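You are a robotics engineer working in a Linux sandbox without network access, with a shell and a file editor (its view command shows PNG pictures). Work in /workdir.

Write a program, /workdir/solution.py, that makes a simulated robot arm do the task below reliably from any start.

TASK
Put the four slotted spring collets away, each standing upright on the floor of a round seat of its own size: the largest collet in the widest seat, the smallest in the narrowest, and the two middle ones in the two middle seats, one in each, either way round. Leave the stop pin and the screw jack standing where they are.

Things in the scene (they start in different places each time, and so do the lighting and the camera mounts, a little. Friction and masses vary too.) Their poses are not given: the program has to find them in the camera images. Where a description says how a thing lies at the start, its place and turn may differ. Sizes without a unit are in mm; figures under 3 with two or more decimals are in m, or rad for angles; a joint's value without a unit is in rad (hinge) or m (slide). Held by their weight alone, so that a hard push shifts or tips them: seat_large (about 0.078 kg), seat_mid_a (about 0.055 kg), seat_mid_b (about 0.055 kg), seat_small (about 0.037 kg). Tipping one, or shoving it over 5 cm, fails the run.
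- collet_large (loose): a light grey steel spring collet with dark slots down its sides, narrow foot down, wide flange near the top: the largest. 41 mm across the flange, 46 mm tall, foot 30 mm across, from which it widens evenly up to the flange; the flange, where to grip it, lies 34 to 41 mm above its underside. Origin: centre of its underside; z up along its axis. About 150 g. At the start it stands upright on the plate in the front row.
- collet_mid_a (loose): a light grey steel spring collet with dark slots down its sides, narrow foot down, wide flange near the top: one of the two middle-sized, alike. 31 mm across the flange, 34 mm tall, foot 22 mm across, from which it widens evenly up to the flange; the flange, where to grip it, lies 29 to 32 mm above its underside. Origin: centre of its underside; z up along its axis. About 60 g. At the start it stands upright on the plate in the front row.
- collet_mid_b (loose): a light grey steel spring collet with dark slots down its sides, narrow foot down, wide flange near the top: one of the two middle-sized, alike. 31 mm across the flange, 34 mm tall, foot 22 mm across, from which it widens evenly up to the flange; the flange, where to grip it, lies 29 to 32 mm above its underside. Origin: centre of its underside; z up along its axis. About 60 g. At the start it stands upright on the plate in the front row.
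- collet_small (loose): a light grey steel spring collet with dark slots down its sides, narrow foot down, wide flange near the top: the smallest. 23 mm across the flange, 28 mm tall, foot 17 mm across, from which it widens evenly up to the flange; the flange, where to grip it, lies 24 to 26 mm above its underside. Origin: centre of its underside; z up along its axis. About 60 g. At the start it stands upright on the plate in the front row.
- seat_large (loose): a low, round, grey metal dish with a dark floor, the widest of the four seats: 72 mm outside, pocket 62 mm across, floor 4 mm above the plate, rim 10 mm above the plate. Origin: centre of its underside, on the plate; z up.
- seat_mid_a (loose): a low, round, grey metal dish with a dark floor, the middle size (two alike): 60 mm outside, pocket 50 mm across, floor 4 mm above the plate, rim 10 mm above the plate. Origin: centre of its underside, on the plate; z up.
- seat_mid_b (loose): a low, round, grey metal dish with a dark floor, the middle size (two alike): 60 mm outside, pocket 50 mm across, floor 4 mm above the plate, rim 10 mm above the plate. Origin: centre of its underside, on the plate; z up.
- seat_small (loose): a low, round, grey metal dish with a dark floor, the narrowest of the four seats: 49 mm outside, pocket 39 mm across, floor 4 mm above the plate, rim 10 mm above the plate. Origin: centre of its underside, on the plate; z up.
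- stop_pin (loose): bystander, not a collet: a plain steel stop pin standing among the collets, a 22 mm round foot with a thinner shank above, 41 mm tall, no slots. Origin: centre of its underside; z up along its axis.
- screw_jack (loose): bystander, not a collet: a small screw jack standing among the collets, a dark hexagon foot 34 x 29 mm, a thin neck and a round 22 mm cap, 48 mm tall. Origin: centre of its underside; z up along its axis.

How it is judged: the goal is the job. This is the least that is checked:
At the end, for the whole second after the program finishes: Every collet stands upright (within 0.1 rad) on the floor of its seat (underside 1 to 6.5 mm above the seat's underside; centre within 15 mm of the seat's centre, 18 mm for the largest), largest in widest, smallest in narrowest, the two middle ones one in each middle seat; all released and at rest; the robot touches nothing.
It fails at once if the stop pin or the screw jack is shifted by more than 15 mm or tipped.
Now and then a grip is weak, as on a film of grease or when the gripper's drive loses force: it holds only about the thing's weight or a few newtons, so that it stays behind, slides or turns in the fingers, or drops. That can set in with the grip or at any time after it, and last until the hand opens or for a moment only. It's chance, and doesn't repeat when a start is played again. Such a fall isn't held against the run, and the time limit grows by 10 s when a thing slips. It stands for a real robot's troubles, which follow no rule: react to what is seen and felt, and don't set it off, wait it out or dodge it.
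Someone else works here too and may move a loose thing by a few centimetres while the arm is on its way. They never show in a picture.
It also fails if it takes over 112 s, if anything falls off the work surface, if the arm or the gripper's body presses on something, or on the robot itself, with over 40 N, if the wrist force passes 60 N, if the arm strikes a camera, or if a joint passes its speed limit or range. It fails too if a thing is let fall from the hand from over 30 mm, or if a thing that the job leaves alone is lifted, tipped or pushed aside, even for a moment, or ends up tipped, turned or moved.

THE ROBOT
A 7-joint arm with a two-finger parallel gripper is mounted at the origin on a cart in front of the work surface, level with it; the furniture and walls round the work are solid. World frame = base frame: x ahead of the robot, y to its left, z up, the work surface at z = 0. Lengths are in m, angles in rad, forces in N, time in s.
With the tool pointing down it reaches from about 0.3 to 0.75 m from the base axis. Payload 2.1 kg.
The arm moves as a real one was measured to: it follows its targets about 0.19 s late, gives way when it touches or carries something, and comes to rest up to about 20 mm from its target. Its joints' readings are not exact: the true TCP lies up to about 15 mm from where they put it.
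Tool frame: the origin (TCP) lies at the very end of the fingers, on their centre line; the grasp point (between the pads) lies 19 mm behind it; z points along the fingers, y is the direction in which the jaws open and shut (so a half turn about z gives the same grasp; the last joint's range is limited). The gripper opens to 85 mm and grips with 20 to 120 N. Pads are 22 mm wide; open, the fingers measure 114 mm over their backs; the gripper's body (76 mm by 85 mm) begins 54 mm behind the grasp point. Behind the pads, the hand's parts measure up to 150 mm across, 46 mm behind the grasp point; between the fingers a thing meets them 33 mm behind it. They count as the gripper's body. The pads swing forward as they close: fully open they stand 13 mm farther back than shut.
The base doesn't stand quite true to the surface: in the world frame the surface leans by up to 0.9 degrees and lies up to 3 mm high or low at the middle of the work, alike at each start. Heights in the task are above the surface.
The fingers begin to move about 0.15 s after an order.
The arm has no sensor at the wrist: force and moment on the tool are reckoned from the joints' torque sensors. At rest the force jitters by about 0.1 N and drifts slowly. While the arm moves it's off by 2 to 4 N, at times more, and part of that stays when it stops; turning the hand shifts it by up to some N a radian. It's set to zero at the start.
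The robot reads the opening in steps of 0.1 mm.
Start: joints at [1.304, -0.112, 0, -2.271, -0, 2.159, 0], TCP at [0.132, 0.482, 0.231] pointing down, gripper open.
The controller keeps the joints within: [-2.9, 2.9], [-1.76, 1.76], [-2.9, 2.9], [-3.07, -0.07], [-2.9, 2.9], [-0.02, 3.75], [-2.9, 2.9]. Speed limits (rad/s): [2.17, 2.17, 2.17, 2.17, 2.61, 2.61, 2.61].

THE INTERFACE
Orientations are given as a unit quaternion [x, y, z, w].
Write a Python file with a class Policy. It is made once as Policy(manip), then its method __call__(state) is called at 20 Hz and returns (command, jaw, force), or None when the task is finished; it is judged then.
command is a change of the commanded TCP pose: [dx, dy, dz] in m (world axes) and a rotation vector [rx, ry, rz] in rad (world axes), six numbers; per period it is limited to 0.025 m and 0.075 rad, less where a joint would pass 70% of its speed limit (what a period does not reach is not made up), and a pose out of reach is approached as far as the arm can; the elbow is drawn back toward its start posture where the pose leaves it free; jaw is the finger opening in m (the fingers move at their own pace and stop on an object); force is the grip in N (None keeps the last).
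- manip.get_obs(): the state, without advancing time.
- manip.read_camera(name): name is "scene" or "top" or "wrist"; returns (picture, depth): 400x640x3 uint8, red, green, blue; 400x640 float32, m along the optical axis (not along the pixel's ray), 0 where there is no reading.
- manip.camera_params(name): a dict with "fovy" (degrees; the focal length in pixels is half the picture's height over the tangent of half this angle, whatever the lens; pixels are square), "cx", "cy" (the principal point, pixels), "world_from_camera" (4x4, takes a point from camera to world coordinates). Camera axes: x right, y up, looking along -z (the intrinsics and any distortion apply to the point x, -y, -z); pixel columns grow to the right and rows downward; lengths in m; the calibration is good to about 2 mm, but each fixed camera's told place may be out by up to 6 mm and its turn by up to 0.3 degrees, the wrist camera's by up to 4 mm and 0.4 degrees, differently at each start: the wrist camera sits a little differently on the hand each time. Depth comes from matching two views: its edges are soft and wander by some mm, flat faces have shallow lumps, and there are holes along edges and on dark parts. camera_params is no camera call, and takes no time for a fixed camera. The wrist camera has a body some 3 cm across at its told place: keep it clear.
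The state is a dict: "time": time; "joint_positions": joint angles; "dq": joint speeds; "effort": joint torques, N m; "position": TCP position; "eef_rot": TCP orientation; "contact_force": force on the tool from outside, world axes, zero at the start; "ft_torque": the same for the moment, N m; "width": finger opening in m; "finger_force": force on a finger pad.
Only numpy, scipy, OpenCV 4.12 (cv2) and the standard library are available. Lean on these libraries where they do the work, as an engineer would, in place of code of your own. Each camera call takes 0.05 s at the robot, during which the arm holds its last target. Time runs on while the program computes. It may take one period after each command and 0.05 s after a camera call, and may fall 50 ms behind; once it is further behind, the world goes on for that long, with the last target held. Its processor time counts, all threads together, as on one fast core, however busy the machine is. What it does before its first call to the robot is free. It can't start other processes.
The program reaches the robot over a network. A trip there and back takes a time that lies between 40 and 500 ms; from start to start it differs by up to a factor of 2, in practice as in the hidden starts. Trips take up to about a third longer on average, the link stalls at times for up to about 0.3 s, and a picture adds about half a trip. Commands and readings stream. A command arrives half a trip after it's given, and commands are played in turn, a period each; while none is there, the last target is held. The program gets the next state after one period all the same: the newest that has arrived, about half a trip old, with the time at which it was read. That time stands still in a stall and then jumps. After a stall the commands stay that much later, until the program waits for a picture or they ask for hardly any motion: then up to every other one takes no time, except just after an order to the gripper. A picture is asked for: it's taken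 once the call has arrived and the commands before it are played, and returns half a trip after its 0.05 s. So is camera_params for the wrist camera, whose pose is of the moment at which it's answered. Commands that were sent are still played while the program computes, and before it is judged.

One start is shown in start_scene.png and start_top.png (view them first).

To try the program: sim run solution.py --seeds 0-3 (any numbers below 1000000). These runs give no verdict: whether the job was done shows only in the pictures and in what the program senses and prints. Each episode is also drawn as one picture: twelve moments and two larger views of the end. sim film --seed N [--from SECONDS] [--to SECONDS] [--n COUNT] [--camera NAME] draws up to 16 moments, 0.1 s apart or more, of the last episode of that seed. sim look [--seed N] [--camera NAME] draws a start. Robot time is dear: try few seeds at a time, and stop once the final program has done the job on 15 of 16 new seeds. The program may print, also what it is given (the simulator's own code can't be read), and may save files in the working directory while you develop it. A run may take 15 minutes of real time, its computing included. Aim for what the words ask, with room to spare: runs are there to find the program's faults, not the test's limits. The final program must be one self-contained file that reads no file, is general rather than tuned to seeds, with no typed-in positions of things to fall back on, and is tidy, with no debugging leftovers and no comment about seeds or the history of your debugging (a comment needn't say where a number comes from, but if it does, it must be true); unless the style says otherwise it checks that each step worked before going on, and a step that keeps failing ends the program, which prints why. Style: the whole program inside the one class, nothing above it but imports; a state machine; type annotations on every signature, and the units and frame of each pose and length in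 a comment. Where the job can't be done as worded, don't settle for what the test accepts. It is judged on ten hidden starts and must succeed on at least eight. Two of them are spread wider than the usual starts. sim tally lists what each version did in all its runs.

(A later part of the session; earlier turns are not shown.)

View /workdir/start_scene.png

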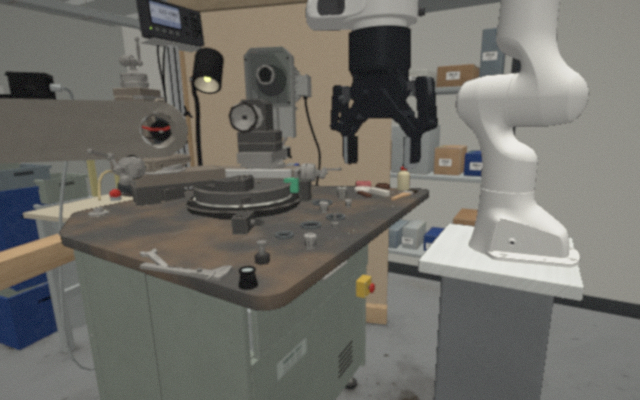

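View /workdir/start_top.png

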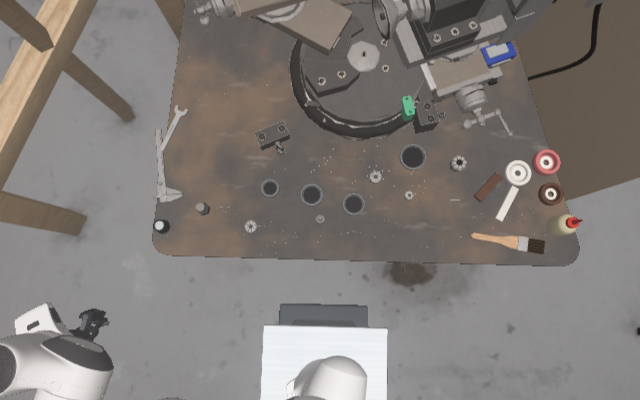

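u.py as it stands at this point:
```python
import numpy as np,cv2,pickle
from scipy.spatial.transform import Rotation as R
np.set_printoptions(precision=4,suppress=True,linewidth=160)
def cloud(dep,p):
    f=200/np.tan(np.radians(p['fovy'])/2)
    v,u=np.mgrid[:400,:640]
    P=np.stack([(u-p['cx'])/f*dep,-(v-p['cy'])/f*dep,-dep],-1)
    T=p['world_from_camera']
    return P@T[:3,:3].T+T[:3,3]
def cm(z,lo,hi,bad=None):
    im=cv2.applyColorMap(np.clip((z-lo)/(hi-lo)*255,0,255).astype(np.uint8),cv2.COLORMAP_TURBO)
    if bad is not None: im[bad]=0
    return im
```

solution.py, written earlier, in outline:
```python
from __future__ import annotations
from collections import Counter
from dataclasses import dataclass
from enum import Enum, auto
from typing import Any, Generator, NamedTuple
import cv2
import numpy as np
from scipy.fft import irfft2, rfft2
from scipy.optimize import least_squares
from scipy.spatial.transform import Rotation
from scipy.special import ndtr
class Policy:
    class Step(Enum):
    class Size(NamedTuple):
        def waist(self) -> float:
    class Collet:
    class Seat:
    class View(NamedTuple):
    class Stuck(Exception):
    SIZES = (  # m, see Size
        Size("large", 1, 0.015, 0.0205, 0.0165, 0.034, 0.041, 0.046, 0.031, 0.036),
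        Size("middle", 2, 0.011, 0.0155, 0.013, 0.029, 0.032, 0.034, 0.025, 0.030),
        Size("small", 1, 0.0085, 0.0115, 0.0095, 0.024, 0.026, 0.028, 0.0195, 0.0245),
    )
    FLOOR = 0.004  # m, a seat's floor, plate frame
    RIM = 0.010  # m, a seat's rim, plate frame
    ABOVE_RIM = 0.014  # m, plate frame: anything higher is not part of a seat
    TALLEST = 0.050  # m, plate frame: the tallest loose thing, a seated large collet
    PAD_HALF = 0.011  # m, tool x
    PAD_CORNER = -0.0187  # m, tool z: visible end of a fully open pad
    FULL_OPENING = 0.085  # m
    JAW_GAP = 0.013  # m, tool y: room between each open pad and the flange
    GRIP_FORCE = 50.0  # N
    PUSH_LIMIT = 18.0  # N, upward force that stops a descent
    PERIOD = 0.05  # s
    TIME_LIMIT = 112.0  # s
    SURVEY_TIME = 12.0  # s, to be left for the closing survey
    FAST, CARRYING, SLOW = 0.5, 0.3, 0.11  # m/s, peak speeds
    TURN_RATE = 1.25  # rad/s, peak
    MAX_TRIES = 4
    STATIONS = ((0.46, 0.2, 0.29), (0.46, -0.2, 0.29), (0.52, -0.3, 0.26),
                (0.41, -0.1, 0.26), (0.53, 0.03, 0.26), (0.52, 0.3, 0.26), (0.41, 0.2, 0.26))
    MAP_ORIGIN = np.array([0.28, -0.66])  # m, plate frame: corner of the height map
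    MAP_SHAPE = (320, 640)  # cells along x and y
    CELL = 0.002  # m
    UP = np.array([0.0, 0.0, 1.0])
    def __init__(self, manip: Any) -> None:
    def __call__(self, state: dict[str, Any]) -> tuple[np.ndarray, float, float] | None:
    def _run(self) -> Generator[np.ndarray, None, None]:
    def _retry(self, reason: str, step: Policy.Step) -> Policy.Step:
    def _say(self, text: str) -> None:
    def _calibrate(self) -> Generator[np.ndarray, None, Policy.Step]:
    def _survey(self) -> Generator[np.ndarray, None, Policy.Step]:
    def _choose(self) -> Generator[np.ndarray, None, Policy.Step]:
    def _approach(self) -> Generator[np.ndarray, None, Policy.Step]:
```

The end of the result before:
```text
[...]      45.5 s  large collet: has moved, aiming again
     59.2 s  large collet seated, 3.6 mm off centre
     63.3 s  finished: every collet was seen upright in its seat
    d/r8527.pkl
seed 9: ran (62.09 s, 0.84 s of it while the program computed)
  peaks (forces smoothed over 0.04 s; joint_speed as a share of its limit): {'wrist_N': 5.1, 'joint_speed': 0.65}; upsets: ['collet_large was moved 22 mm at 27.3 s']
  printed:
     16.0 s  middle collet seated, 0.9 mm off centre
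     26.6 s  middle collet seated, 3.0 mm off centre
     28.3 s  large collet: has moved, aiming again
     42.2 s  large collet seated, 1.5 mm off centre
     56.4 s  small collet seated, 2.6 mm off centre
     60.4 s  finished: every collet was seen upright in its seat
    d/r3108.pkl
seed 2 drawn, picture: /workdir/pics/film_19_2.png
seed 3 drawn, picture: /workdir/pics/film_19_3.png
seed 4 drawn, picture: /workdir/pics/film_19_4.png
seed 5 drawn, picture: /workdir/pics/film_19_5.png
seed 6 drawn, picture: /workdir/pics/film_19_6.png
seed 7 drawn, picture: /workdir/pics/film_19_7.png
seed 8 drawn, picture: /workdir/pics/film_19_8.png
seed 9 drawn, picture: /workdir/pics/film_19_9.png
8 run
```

```bash
cd /workdir; cat > rp.py <<'E'
from u import *
import sys
from solution import Policy
def load(n):
    log,pics,mount,rays=pickle.load(open(f'd/r{n}.pkl','rb'))
    P=Policy(None);P.mount=mount;P.rays=rays
    return P,log,pics
def show(n,t0,t1,out='m.png'):
    P,log,pics=load(n); ims=[]
    for cur,d,st,held in pics:
        if not t0<=st['time']<=t1: continue
        P.state=st; P.held=None
        try: v=P._digest(d)
        except Exception as e: print(cur,st['time'],st['position'],e); continue
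        c,o=P._find_collets(v)
        print(cur,round(st['time'],1),(P._tcp()[:3,3]*1000).round(),'C',[(x.size.name,*(1000*(x.centre-[0,0,x.size.waist])).round(1).tolist()) for x in c],'O',[(1000*x.mean(0)).round().tolist() for x in o]); print('     S',[(x.size.name,*(1000*x.centre).round().tolist(),round(float(x.misfit)*1000,2)) for x in P._find_seats(v,.25)],held)
        W=P._apply(P._tcp()@P.mount,P.rays*d[...,None]); ims.append(cm(W[...,2],-.01,.06,d==0))
    while len(ims)%2: ims.append(ims[0]*0)
    cv2.imwrite(out,np.vstack([np.hstack(ims[i:i+2]) for i in range(0,len(ims),2)]))
def trace(n,t0,t1,k=1):
    P,log,pics=load(n)
    for cur,st,T,j in log[::k]:
        if t0<=st['time']<=t1: print(cur,round(st['time'],2),(st['position']*1000).round(1),((st['position']-T[:3,3])*1000).round(1),st['contact_force'].round(1),round(st['width']*1000,1),round(st['finger_force'],1))
E
python3 -c "
from rp import *
show(9844,53,70)
trace(5097,18.5,22)
show(5097,18,24,'m2.png')
show(9350,23,31,'m3.png')
trace(9350,23,26,2)
show(8527,36,39,'m3.png')
"
```

View /workdir/m.png

View /workdir/pics/film_19_7.png

```text
VERIFY 53.8 [ 635. -351.   71.] C [('small', 532.4, -235.7, 3.3), ('large', 622.2, -345.4, 3.7)] O [[580.0, -487.0, 14.0], [667.0, -175.0, 28.0], [668.0, -361.0, 89.0]]
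     S [('small', 527.0, -229.0, 0.91), ('large', 623.0, -345.0, 1.2)] None
SURVEY 55.7 [ 469. -201.  283.] C [('small', 530.2, -233.1, 3.6), ('middle', 558.9, -17.4, 3.7)] O [[443.0, -102.0, 23.0], [488.0, -312.0, 34.0], [639.0, 125.0, 37.0], [616.0, -336.0, 39.0], [646.0, -461.0, 99.0], [688.0, 23.0, 28.0], [709.0, -358.0, 79.0], [767.0, -317.0, 22.0]]
     S [('small', 529.0, -231.0, 1.05), ('large', 623.0, -347.0, 1.29), ('middle', 565.0, -15.0, 1.36)] None
SURVEY 57.6 [461. 203. 279.] C [('middle', 480.3, 185.2, 3.8), ('middle', 565.2, -7.8, 3.3)] O [[408.0, 423.0, 28.0], [644.0, 147.0, 40.0], [663.0, -90.0, 30.0], [722.0, 47.0, 32.0]]
     S [('middle', 483.0, 185.0, 1.35), ('middle', 571.0, -9.0, 1.49)] None
STRADDLE 18.65 [427.4 279.3  23.4] [-3.3 -2.9  0.4] [ 2.9 -3.1  1.7] 57.0 0.0
STRADDLE 18.71 [427.4 279.3  23.4] [-5.  -5.6  2.2] [ 3.  -2.9  1.8] 57.0 0.0
STRADDLE 18.76 [427.3 279.3  23.4] [-6.2 -7.5  3.5] [ 3.  -3.2  1.7] 57.0 0.0
STRADDLE 18.81 [427.4 279.4  23.4] [-6.4 -7.9  3.8] [ 3.  -3.3  1.6] 57.0 0.0
STRADDLE 18.86 [427.6 279.6  23.5] [-6.1 -7.7  3.9] [ 3.3 -3.2  1.5] 57.0 0.0
STRADDLE 18.92 [428.4 280.4  23.7] [-5.4 -6.9  4.1] [ 3.4 -3.2  2.2] 57.0 0.0
STRADDLE 18.96 [429.  281.3  23.7] [-4.7 -6.   4.1] [ 3.4 -3.   2.7] 57.0 0.0
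STRADDLE 19.02 [429.7 282.6  23.2] [-4.1 -4.7  3.7] [ 2.9 -3.3  1.5] 57.0 0.0
STRADDLE 19.07 [429.9 283.4  22.6] [-3.9 -3.8  3. ] [ 2.4 -3.8  2. ] 57.0 0.0
STRADDLE 19.11 [429.8 283.9  21.9] [-4.  -3.3  2.4] [ 3.2 -3.8  1. ] 57.0 0.0
STRADDLE 19.16 [429.6 284.2  21.3] [-4.1 -3.   1.7] [ 2.3 -3.   1.5] 57.0 0.0
STRADDLE 19.21 [429.5 284.4  20.8] [-4.2 -2.9  1.2] [ 2.  -2.2  1.8] 57.0 0.0
STRADDLE 19.26 [429.5 284.4  20.4] [-4.2 -2.9  0.9] [ 2.1 -2.4  2.2] 57.0 0.0
STRADDLE 19.31 [429.6 284.3  20.3] [-4.4 -3.3  0.9] [ 2.7 -2.5  2. ] 57.0 0.0
STRADDLE 19.52 [429.9 283.9  20.2] [-4.7 -4.8  1.6] [ 3.8 -3.2  1.9] 57.0 0.0
STRADDLE 19.57 [429.9 283.9  20.2] [-5.4 -6.1  2.3] [ 3.8 -3.1  2.3] 57.0 0.0
STRADDLE 19.62 [430.  283.9  20.2] [-5.6 -6.4  2.4] [ 3.9 -3.   2.2] 57.0 0.0
STRADDLE 19.67 [430.  283.9  20.2] [-5.6 -6.4  2.5] [ 4.1 -3.1  2.2] 57.0 0.0
STRADDLE 19.71 [430.  284.   20.2] [-5.6 -6.3  2.5] [ 4.3 -3.   2.3] 57.0 0.0
STRADDLE 19.77 [430.  284.   20.2] [-5.6 -6.3  2.4] [ 4.2 -2.8  2.6] 57.0 0.0
STRADDLE 19.82 [430.1 284.2  20. ] [-5.4 -6.2  2.2] [ 4.3 -3.3  2.4] 57.0 0.0
STRADDLE 19.87 [430.3 284.3  19.8] [-5.2 -6.   2. ] [ 3.6 -3.3  2.4] 57.0 0.0
STRADDLE 19.93 [430.6 284.5  19.5] [-5.  -5.8  1.7] [ 3.7 -3.8  2.2] 57.0 0.0
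STRADDLE 19.97 [430.7 284.6  19.3] [-4.9 -5.7  1.5] [ 3.7 -3.7  2. ] 57.0 0.0
STRADDLE 20.02 [430.7 284.7  19.1] [-4.8 -5.6  1.3] [ 4.2 -4.1  1.7] 57.0 0.0
STRADDLE 20.07 [430.8 284.8  18.9] [-4.8 -5.5  1.2] [ 3.3 -3.6  1.7] 57.0 0.0
GRIP 20.12 [430.9 284.9  18.9] [-4.7 -5.5  1.1] [ 3.7 -3.3  1.8] 57.0 0.0
GRIP 20.32 [431.  284.9  18.8] [-4.6 -5.5  1. ] [ 3.5 -3.3  1.9] 57.0 0.0
GRIP 20.37 [431.  284.9  18.8] [-4.6 -5.4  1. ] [ 3.3 -3.3  1.7] 57.0 0.0
GRIP 20.43 [431.  284.9  18.8] [-4.6 -5.4  1. ] [ 3.3 -3.5  1.9] 57.0 0.0
GRIP 20.48 [431.  284.9  18.8] [-4.6 -5.4  1. ] [ 3.5 -3.4  1.8] 57.0 0.0
GRIP 20.52 [431.1 284.8  18.8] [-4.5 -5.5  1. ] [ 3.7 -3.3  1.5] 52.4 0.0
GRIP 20.57 [431.1 284.8  18.8] [-4.5 -5.5  1. ] [ 3.9 -3.4  1.9] 46.2 0.0
GRIP 20.62 [431.1 284.8  18.8] [-4.5 -5.5  1.1] [ 3.8 -3.7  1.8] 38.8 0.0
GRIP 20.67 [431.2 284.8  18.8] [-4.4 -5.5  1.1] [ 3.8 -3.4  1.8] 31.3 0.0
GRIP 20.72 [431.8 285.2  19.4] [-3.8 -5.1  1.6] [ 3.9 -5.   2.8] 27.7 49.2
CARRY 20.77 [432.  285.4  19.3] [-3.5 -4.9  1. ] [ 4.1 -4.1  2.2] 27.7 49.2
CARRY 20.82 [432.  285.4  19.2] [-3.6 -4.9 -1.7] [ 3.4 -4.6  3.3] 27.7 49.4
CARRY 20.86 [432.  285.4  19.2] [-3.5 -5.  -7.1] [ 3.2 -4.5  4. ] 27.7 49.4
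CARRY 20.92 [432.  285.4  19.2] [ -3.4  -5.  -14.1] [ 3.3 -4.6  3.7] 27.7 49.4
CARRY 20.97 [431.9 285.4  19.1] [ -3.4  -5.  -21.1] [ 3.4 -4.4  2. ] 29.5 8.5
CARRY 21.02 [431.9 285.4  19.1] [ -3.4  -5.1 -26.5] [ 3.1 -4.8  2.8] 30.2 1.8
CARRY 21.07 [432.1 285.5  19.2] [ -3.2  -4.9 -29.1] [ 3.8 -4.8  2. ] 30.2 1.5
CARRY 21.12 [432.7 286.   19.7] [ -2.5  -4.4 -29.1] [ 3.8 -5.4  1. ] 30.3 1.3
CARRY 21.17 [433.9 287.   21. ] [ -1.6  -3.5 -27.8] [ 4.8 -5.4  0.6] 30.3 1.3
CARRY 21.23 [435.8 288.4  24. ] [ -1.4  -2.4 -24.9] [ 6.3 -4.1  0.2] 30.3 1.3
CARRY 21.27 [436.9 289.2  26.9] [ -4.3  -2.4 -22. ] [ 5.5 -2.8  1.4] 30.3 1.2
CARRY 21.32 [438.1 290.1  31.4] [ -9.5  -2.7 -17.5] [ 5.8 -2.5 -0. ] 30.3 1.2
CARRY 21.38 [438.8 290.6  35.1] [-17.5  -3.9 -13.9] [ 5.  -2.   0.5] 28.4 0.0
BACK_OFF 21.43 [439.5 291.   38.2] [-16.9  -3.5 -10.8] [ 4.4 -1.9  0.6] 20.5 0.0
BACK_OFF 21.47 [440.  291.2  40.2] [-16.3  -3.3  -8.8] [ 5.3 -2.4  1.1] 13.7 0.0
BACK_OFF 21.52 [441.2 291.4  41.9] [-15.1  -3.1  -7.1] [ 4.8 -3.1 -0.3] 5.7 0.0
BACK_OFF 21.57 [443.5 291.6  43.5] [-12.9  -2.9  -5.5] [ 3.5 -3.6 -1.2] 0.3 0.0
BACK_OFF 21.62 [447.2 291.8  45.8] [-9.2 -2.7 -3.2] [ 5.2 -3.6  0.8] 0.0 0.0
BACK_OFF 21.68 [450.4 292.1  47.6] [-6.  -2.4 -1.4] [ 5.  -3.1  0.2] 3.5 0.0
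BACK_OFF 21.72 [452.5 292.3  48.7] [-3.8 -2.2 -0.3] [ 4.4 -2.6 -0.6] 9.7 0.0
BACK_OFF 21.77 [454.5 292.6  49.6] [-1.9 -1.9  0.6] [ 3.8 -2.5  0. ] 18.4 0.0
BACK_OFF 21.82 [455.3 292.8  49.8] [-1.  -1.7  0.8] [ 4.3 -2.5 -0.5] 25.8 0.0
BACK_OFF 21.88 [455.6 292.9  49.6] [-0.8 -1.6  0.6] [ 4.1 -2.4 -0.9] 33.3 0.0
BACK_OFF 21.92 [455.6 292.9  49.3] [-0.7 -1.6  0.3] [ 3.8 -1.8 -1.1] 39.4 0.0
BACK_OFF 21.98 [455.4 292.8  48.8] [-0.9 -1.7 -0.2] [ 4.1 -2.3 -0.1] 48.1 0.0
STRADDLE 18.6 [428. 279.  19.] C [('middle', 432.0, 286.6, -0.1)] O []
     S [] None
STRADDLE 19.5 [430. 284.  16.] C [('middle', 431.9, 287.0, -0.0)] O []
     S [] None
STRADDLE 20.3 [431. 285.  14.] C [('middle', 431.8, 287.0, -0.0)] O []
     S [] None
BACK_OFF 23.1 [461. 295.  69.] C [('middle', 438.1, 291.6, -0.1)] O [[517.0, 445.0, 17.0]]
     S [('middle', 517.0, 313.0, 1.14)] None
CARRY 23.9 [465. -22.  37.] C [('small', 494.2, -131.6, 4.0)] O [[465.0, -20.0, 51.0]]
     S [('small', 491.0, -133.0, 1.27), ('middle', 463.0, -7.0, 1.36)] ('middle', array([ 0.003 ,  0.    , -0.0143]), array([-0.0051,  0.0096, -0.9999]))
ALIGN 24.8 [462. -10.  36.] C [('small', 492.7, -128.4, 3.7)] O [[463.0, -9.0, 50.0]]
     S [('middle', 463.0, -9.0, 1.3), ('small', 491.0, -133.0, 1.31)] ('middle', array([ 0.0042, -0.0002, -0.0138]), array([ 0.0062,  0.0119, -0.9999]))
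LOWER 25.7 [453. -12.  24.] C [] O [[454.0, -11.0, 38.0], [488.0, -126.0, 20.0]]
     S [('small', 491.0, -133.0, 1.24), ('middle', 463.0, -7.0, 1.41)] ('middle', array([ 0.0043, -0.    , -0.0139]), array([-0.0033,  0.016 , -0.9999]))
CARRY 26.8 [462. -10.  39.] C [('small', 492.6, -128.8, 3.5)] O [[462.0, -9.0, 53.0]]
     S [('middle', 463.0, -9.0, 1.16), ('small', 491.0, -133.0, 1.35), ('small', 579.0, -3.0, 1.66)] ('middle', array([ 0.0044,  0.    , -0.0139]), array([ 0.0122,  0.0264, -0.9996]))
ALIGN 27.7 [461. -12.  37.] C [('small', 491.9, -129.7, 3.6)] O [[461.0, -11.0, 52.0]]
     S [('small', 491.0, -133.0, 1.06), ('middle', 463.0, -9.0, 1.16)] ('middle', array([ 0.0043, -0.0006, -0.0139]), array([-0.0046,  0.0075, -1.    ]))
LOWER 28.5 [454. -12.  21.] C [('middle', 456.1, -9.5, 4.2)] O []
     S [('small', 491.0, -133.0, 1.12), ('middle', 463.0, -9.0, 1.35)] ('middle', array([ 0.0043,  0.    , -0.0139]), array([ 0.006 ,  0.0121, -0.9999]))
VERIFY 30.1 [467. -12.  71.] C [('middle', 455.8, -9.8, 4.0), ('small', 494.0, -132.7, 3.9)] O []
     S [('small', 491.0, -133.0, 1.02), ('middle', 463.0, -9.0, 1.04), ('middle', 581.0, 3.0, 1.41)] None
CARRY 23.0 [461.3  70.7  40.5] [  1.5  75.2 -10. ] [ 0.7 -0.1 -3.8] 27.6 49.2
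CARRY 23.1 [464.4  38.7  40.8] [ 3.6 54.4 -9.7] [-0.5 -1.  -3.7] 27.6 49.2
CARRY 23.21 [465.6   9.1  41.2] [ 4.5 28.5 -9.4] [ 2.  -1.5 -2.5] 27.6 49.2
CARRY 23.31 [465.2  -9.9  41.4] [ 4.1  9.7 -9.2] [ 1.9 -3.1 -3.3] 27.6 49.2
CARRY 23.41 [464.6 -19.7  41.4] [ 3.5 -0.1 -9.2] [-0.5 -3.  -4.6] 27.6 49.2
CARRY 23.51 [464.4 -21.9  41.3] [ 3.3 -2.4 -9.3] [ 0.1 -1.  -4.4] 27.6 49.2
CARRY 23.6 [464.3 -21.8  41.3] [ 3.2 -2.2 -9.3] [ 0.1 -0.6 -4.5] 27.6 49.2
CARRY 23.7 [464.3 -21.8  41.3] [ 3.2 -2.2 -9.3] [-0.  -0.3 -4.4] 27.6 49.2
ALIGN 23.94 [464.3 -21.   41.3] [ 3.9 -3.6 -7.9] [-0.6 -0.1 -3.2] 27.6 49.2
ALIGN 24.04 [464.3 -20.7  41.3] [ 5.7 -9.6 -3.9] [-0.3 -0.7 -3. ] 27.6 49.2
ALIGN 24.13 [464.2 -20.1  41.2] [  6.2 -11.3  -2.5] [-0.1 -0.6 -3.7] 27.6 49.2
ALIGN 24.23 [463.7 -17.3  41. ] [ 5.7 -8.5 -2.7] [-1.9 -1.2 -2.4] 27.6 49.2
ALIGN 24.33 [463.  -12.9  40.6] [ 5.  -4.1 -3.2] [-1.3  0.8 -2.5] 27.6 49.2
ALIGN 24.44 [462.4 -10.   40.1] [ 4.4 -1.2 -3.6] [-0.3 -1.  -2.9] 27.6 49.2
ALIGN 24.53 [462.1  -9.4  40. ] [ 4.1 -0.5 -3.8] [ 0.5 -1.9 -2.9] 27.6 49.2
LOWER 24.63 [462.1  -9.4  39.9] [ 4.1 -0.4 -3.2] [ 0.3 -1.8 -2.9] 27.6 49.2
LOWER 24.87 [462.1  -9.2  40. ] [4.6 1.4 4. ] [ 0.2 -1.6 -3.2] 27.6 49.2
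LOWER 24.98 [462.1  -9.1  39.9] [ 5.1  3.1 11.2] [ 0.4 -1.4 -3.2] 27.6 49.2
LOWER 25.07 [461.   -9.5  39.1] [ 4.1  2.9 10.9] [ 1.1 -0.7 -2.3] 27.6 49.2
LOWER 25.18 [458.3 -10.6  35.7] [1.4 1.7 7.6] [ 0.1 -1.3 -2.3] 27.6 49.2
LOWER 25.27 [455.6 -11.9  31.6] [-1.4  0.5  3.4] [-0.1 -0.5 -3.4] 27.6 49.2
LOWER 25.37 [453.4 -12.6  28.4] [-3.5 -0.2  0.3] [ 1.1 -2.  -3. ] 27.6 49.2
LOWER 25.47 [452.7 -12.6  27.3] [-4.3 -0.3 -0.9] [ 0.6 -1.4 -2.5] 27.6 49.2
CARRY 25.71 [452.7 -12.1  27.3] [-4.2  0.2 -4.1] [ 0.1 -1.9 -2.5] 27.6 49.2
CARRY 25.81 [452.7 -12.1  27.2] [ -4.1   0.1 -14.9] [ 0.2 -1.6 -2.5] 27.6 49.2
CARRY 25.91 [452.7 -12.1  27.2] [ -4.    0.  -22.6] [ 0.2 -1.9 -2.4] 27.6 49.2
CARRY 36.5 [483. 108.  64.] C [] O [[482.0, 106.0, 74.0]]
     S [('small', 477.0, 107.0, 1.26), ('middle', 477.0, 191.0, 1.34)] ('small', array([-0.0002,  0.    , -0.0099]), array([-0.0006, -0.0027, -1.    ]))
ALIGN 37.8 [473. 106.  35.] C [] O [[472.0, 104.0, 44.0]]
     S [('small', 477.0, 107.0, 1.38)] ('small', array([-0.0003, -0.    , -0.0096]), array([ 0.0044, -0.0009, -1.    ]))
LOWER 38.6 [472. 106.  20.] C [('small', 471.8, 105.5, 4.3)] O []
     S [('small', 479.0, 109.0, 1.48)] ('small', array([-0.0003, -0.    , -0.0096]), array([ 0.005 , -0.0009, -1.    ]))
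```

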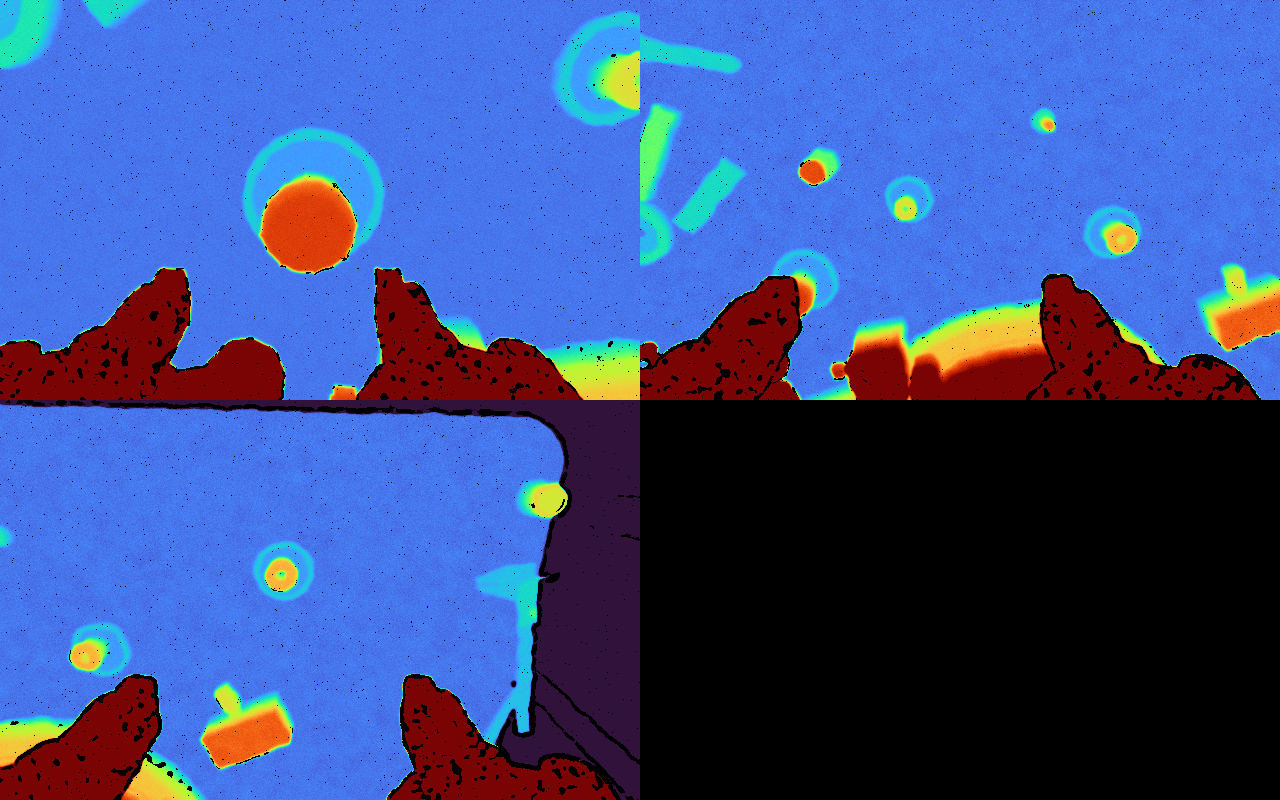

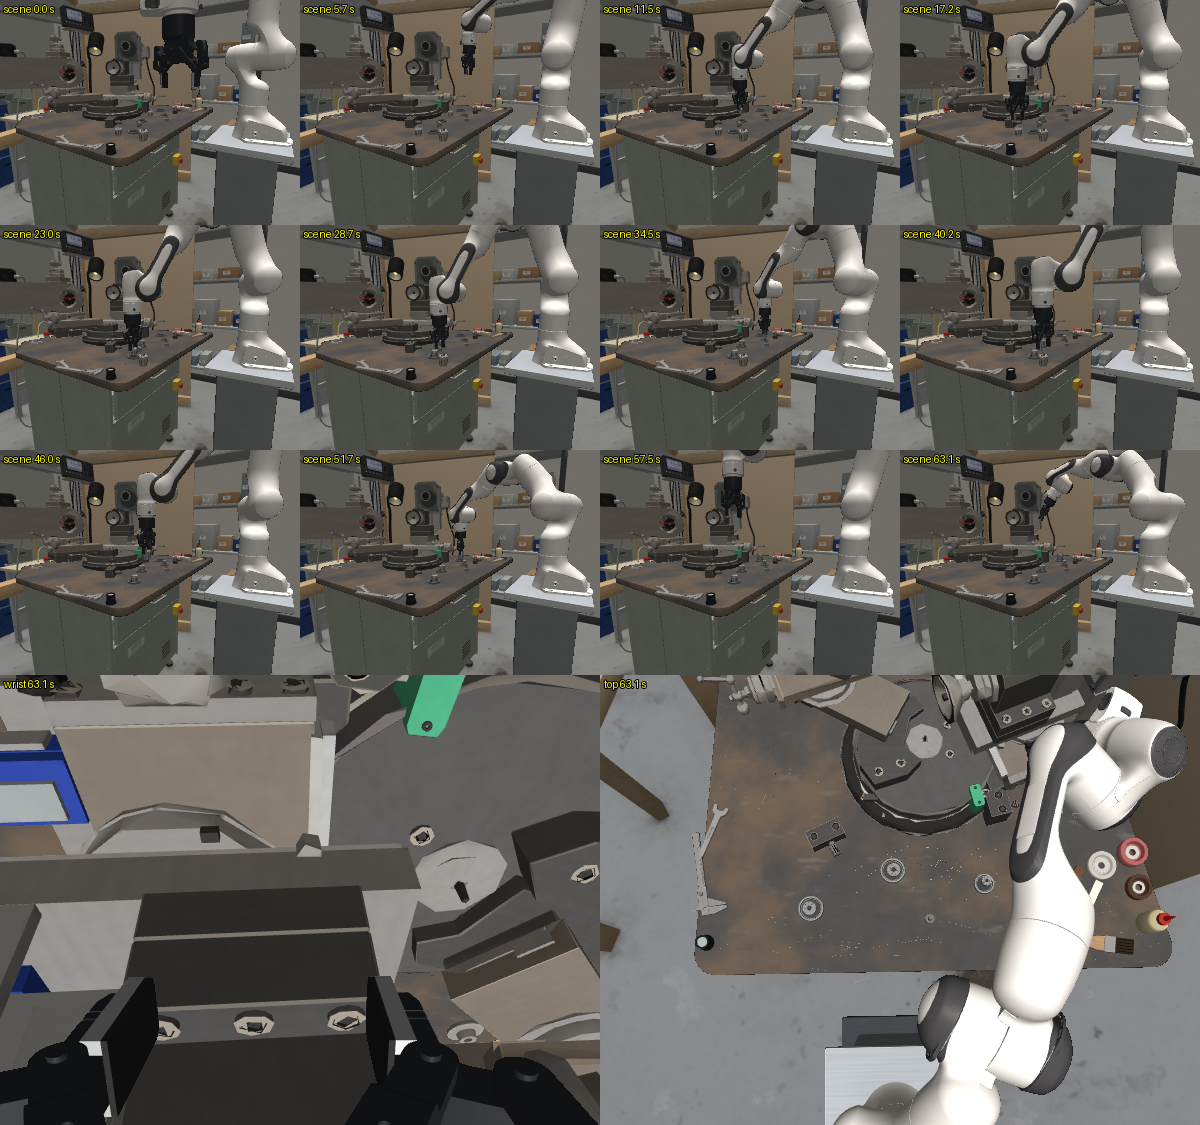

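```bash
cd /workdir; python3 -c "
from rp import *
trace(9844,46,54,3)
show(9844,46,53)
P,log,pics=load(9844)
for cur,d,st,h in pics[:2]+pics[-6:-3]:
    P.state=st;P._digest(d)
cv2.imwrite('m2.png',cv2.resize(cm(P.heights,0,.13)[::-1,::-1],None,fx=2,fy=2))
import glob
for f in glob.glob('d/r*.pkl'):
    log=pickle.load(open(f,'rb'))[0]
    ff=[(round(st['time'],1),round(st['finger_force'])) for c,st,T,j in log if c in('CARRY','ALIGN','LOWER') and st['finger_force']<40]
    e=[(st['position']-T[:3,3])[2] for (c,st,T,j),(c2,s2,T2,j2) in zip(log[12:],log) if c in('CARRY','APPROACH') and abs(T[2,3]-T2[2,3])<.002]
    print(f,ff,min(e))
"; sim film --seed 7 --from 48 --to 54 --n 8 --camera wrist
```

View /workdir/m2.png

```text
CARRY 46.04 [442.6 125.4 126.6] [-48.2 135.8 -10.3] [-1.  -1.9 -2.1] 38.6 50.3
CARRY 46.2 [452.9  85.6 127.1] [-54.3 137.3 -10.1] [-0.6 -1.3 -2.3] 38.6 50.3
CARRY 46.35 [464.9  46.3 131. ] [-58.6 139.   -6.6] [-2.  -2.7 -1.5] 38.6 50.3
CARRY 46.5 [479.1   6.3 134.5] [-60.2 138.9  -3.4] [ 1.6 -2.1 -1.6] 38.6 50.3
CARRY 46.65 [494.  -34.2 135.9] [-60.4 136.4  -2.3] [-2.4 -1.6 -2. ] 38.6 50.3
CARRY 46.8 [509.4 -74.8 136.3] [-59.  131.2  -2.2] [-2.  -1.9 -1.1] 38.6 50.3
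CARRY 46.95 [ 524.8 -114.7  136.6] [-56.4 123.3  -2.1] [-2.4 -1.6 -1.2] 38.6 50.3
CARRY 47.09 [ 538.8 -151.2  136.8] [-53.6 115.1  -2.1] [-1.1 -2.6 -2.7] 38.6 50.3
CARRY 47.25 [ 553.3 -190.5  137. ] [-48.6  99.7  -2.1] [-0.6 -2.7 -0.9] 38.6 50.3
CARRY 47.4 [ 565.6 -225.2  137.1] [-44.   84.5  -2.2] [ 0.5 -1.9 -2.2] 38.6 50.3
CARRY 47.54 [ 576.6 -253.4  136.8] [-39.   71.3  -2.6] [ 1.1 -0.7 -2.8] 38.6 50.3
CARRY 47.7 [ 587.8 -280.2  136.2] [-32.1  55.2  -3.3] [ 1.9 -3.2 -0.5] 38.6 50.3
CARRY 47.85 [ 596.8 -301.2  135.4] [-25.7  40.8  -4.1] [-0.  -1.  -1.4] 38.6 50.3
CARRY 48.0 [ 604.3 -317.8  134.7] [-19.5  27.6  -4.9] [-2.6 -1.5 -1.1] 38.6 50.3
CARRY 48.14 [ 610.2 -329.3  134.1] [-14.1  17.3  -5.5] [-1.3 -1.5 -1.4] 38.6 50.3
CARRY 48.3 [ 615.4 -337.6  133.5] [-8.9  9.1 -6.1] [-0.5 -2.3 -3.4] 38.6 50.3
CARRY 48.44 [ 618.8 -341.5  133.1] [-5.5  5.2 -6.5] [ 0.7 -1.6 -2. ] 38.6 50.3
CARRY 48.6 [ 621.4 -342.8  132.8] [-2.9  3.8 -6.8] [-0.7 -1.2 -1.3] 38.6 50.3
CARRY 48.75 [ 622.7 -342.5  132.7] [-1.6  4.1 -6.8] [-0.4 -1.3 -0.6] 38.6 50.3
ALIGN 49.42 [ 623.3 -342.7  132.4] [-1.   4.  -6.9] [ 0.5 -1.4 -0.9] 38.6 50.3
ALIGN 49.58 [ 623.4 -342.6  132.4] [-0.9  4.1 -4.2] [ 0.4 -1.3 -0.7] 38.6 50.3
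ALIGN 49.72 [ 623.3 -342.5  132.1] [-0.9  4.4  2.7] [ 1.3 -1.8 -0.7] 38.6 50.3
ALIGN 49.88 [ 622.6 -342.3  130. ] [-1.3  4.9 12.5] [ 1.5 -2.7  0.3] 38.6 50.3
ALIGN 50.02 [ 620.8 -341.8  123.9] [-2.9  5.8 21.5] [ 0.  -4.4 -0.2] 38.6 50.3
ALIGN 50.17 [ 618.2 -341.   111.8] [-5.3  7.  25.9] [-0.  -4.5 -0.3] 38.6 50.3
ALIGN 50.33 [ 617.8 -341.5   96.6] [-5.5  6.9 25.8] [-0.2 -3.   0.4] 38.6 50.3
ALIGN 50.48 [ 617.6 -342.1   79.4] [-5.5  6.5 20.5] [-0.1 -1.2 -1. ] 38.6 50.3
ALIGN 50.62 [ 617.1 -342.4   63.6] [-5.9  6.4 12. ] [-0.8 -1.4 -0.8] 38.6 50.3
ALIGN 50.77 [ 616.5 -342.5   52.2] [-6.4  6.3  3.3] [-1.8 -2.9 -2.3] 38.6 50.3
ALIGN 50.92 [ 616.1 -342.6   45. ] [-6.9  6.3 -3.7] [-0.5 -2.2 -0.5] 38.6 50.3
ALIGN 51.08 [ 616.  -342.6   43.1] [-7.   6.2 -5.6] [-0.7 -1.6  0.2] 38.6 50.3
ALIGN 51.22 [ 616.2 -342.8   43.1] [-6.8  6.1 -5.6] [-0.3 -1.6  0.3] 38.6 50.3
LOWER 51.38 [ 616.2 -342.9   43. ] [-7.   6.  -5.2] [-0.6 -2.   0.4] 38.6 50.3
LOWER 51.65 [ 616.2 -342.9   42.9] [-11.8   6.6   3.8] [-0.2 -1.5  0.4] 38.6 50.3
LOWER 51.8 [ 618.2 -343.7   42.5] [-11.1   6.    5.9] [-1.4 -1.6  0.4] 38.6 50.3
LOWER 51.95 [ 622.5 -344.9   37.3] [-6.8  4.8  0.7] [-0.7 -3.7 -2.2] 38.6 50.3
LOWER 52.09 [ 623.3 -344.7   32. ] [-6.   5.1 -4.7] [-0.7 -4.5 -0.8] 38.6 50.3
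RELEASE 52.25 [ 623.5 -344.5   30.8] [-5.8  5.2 -5.8] [-1.2 -4.  -0.9] 38.6 50.3
RELEASE 52.52 [ 623.6 -344.6   30.8] [-5.7  5.1 -5.8] [-1.7 -4.2 -0.9] 38.6 50.3
RELEASE 52.67 [ 624.2 -345.    31.2] [-5.1  4.7 -5.4] [-1.7 -2.8 -0.2] 53.0 0.0
RELEASE 52.82 [ 624.9 -345.4   32. ] [-4.4  4.3 -4.7] [-1.5 -2.5 -1.8] 67.0 0.0
RELEASE 52.97 [ 625.  -345.5   32.1] [ -4.3   4.1 -12.2] [-1.4 -2.5 -2.1] 67.0 0.0
RELEASE 53.11 [ 625.2 -345.6   32.3] [ -4.    3.4 -36.2] [-1.1 -2.3 -1.9] 67.0 0.0
RELEASE 53.27 [ 629.  -347.5   38.3] [ -0.1   1.2 -44.5] [-2.6 -2.8 -1.6] 67.0 0.0
VERIFY 53.42 [ 633.7 -349.2   56.8] [  4.5  -0.6 -26.4] [-0.9 -2.4  0.1] 67.0 0.0
VERIFY 53.56 [ 635.3 -349.4   73.9] [ 6.1 -0.7 -9.3] [-0.6 -1.9  1.7] 67.0 0.0
SURVEY 53.71 [ 635.5 -349.5   79.2] [ 6.4 -0.9 -4.1] [-2.8 -2.8  1.5] 67.0 0.0
SURVEY 53.98 [ 634.8 -349.4   78.9] [ 11.1  -5.7 -11. ] [-2.1 -2.2  1.1] 67.0 0.0
CARRY 49.3 [ 624. -346.  124.] C [('small', 530.7, -233.1, 3.9)] O [[578.0, -493.0, 15.0], [618.0, -346.0, 149.0], [664.0, -451.0, 97.0], [673.0, -257.0, 38.0], [708.0, -357.0, 88.0], [765.0, -313.0, 23.0]]
     S [('large', 623.0, -345.0, 0.95), ('small', 527.0, -229.0, 1.3)] ('large', array([-0.0014,  0.    , -0.019 ]), array([-0.0053,  0.0071, -1.    ]))
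ALIGN 51.5 [ 616. -344.   35.] C [] O [[532.0, -239.0, 26.0], [612.0, -345.0, 60.0]]
     S [('small', 527.0, -229.0, 1.16), ('large', 623.0, -343.0, 1.37)] ('large', array([ 0.0007, -0.0003, -0.0187]), array([-0.0121,  0.002 , -0.9999]))
LOWER 52.4 [ 624. -345.   23.] C [('large', 621.9, -344.9, 3.9)] O []
     S [('large', 623.0, -343.0, 1.38), ('small', 527.0, -229.0, 1.55)] ('large', array([ 0.0008, -0.0002, -0.0187]), array([-0.0089,  0.0138, -0.9999]))
d/r1467.pkl [(32.6, 8), (32.6, 5), (32.7, 4), (32.7, 4)] -0.010192860818550073
d/r8527.pkl [] -0.011266303126016827
d/r9844.pkl [] -0.012324817064822025
d/r3452.pkl [] -0.012566146246976828
d/r3108.pkl [] -0.011893387480196638
d/r5097.pkl [(21.0, 8), (21.0, 2), (21.1, 2), (21.1, 1), (21.2, 1), (21.2, 1), (21.3, 1), (21.3, 1), (21.4, 0)] -0.009406625759113163
d/r9350.pkl [] -0.009979362627088713
d/r3289.pkl [] -0.010143148149460546
picture: /workdir/pics/part_0_7.png
```

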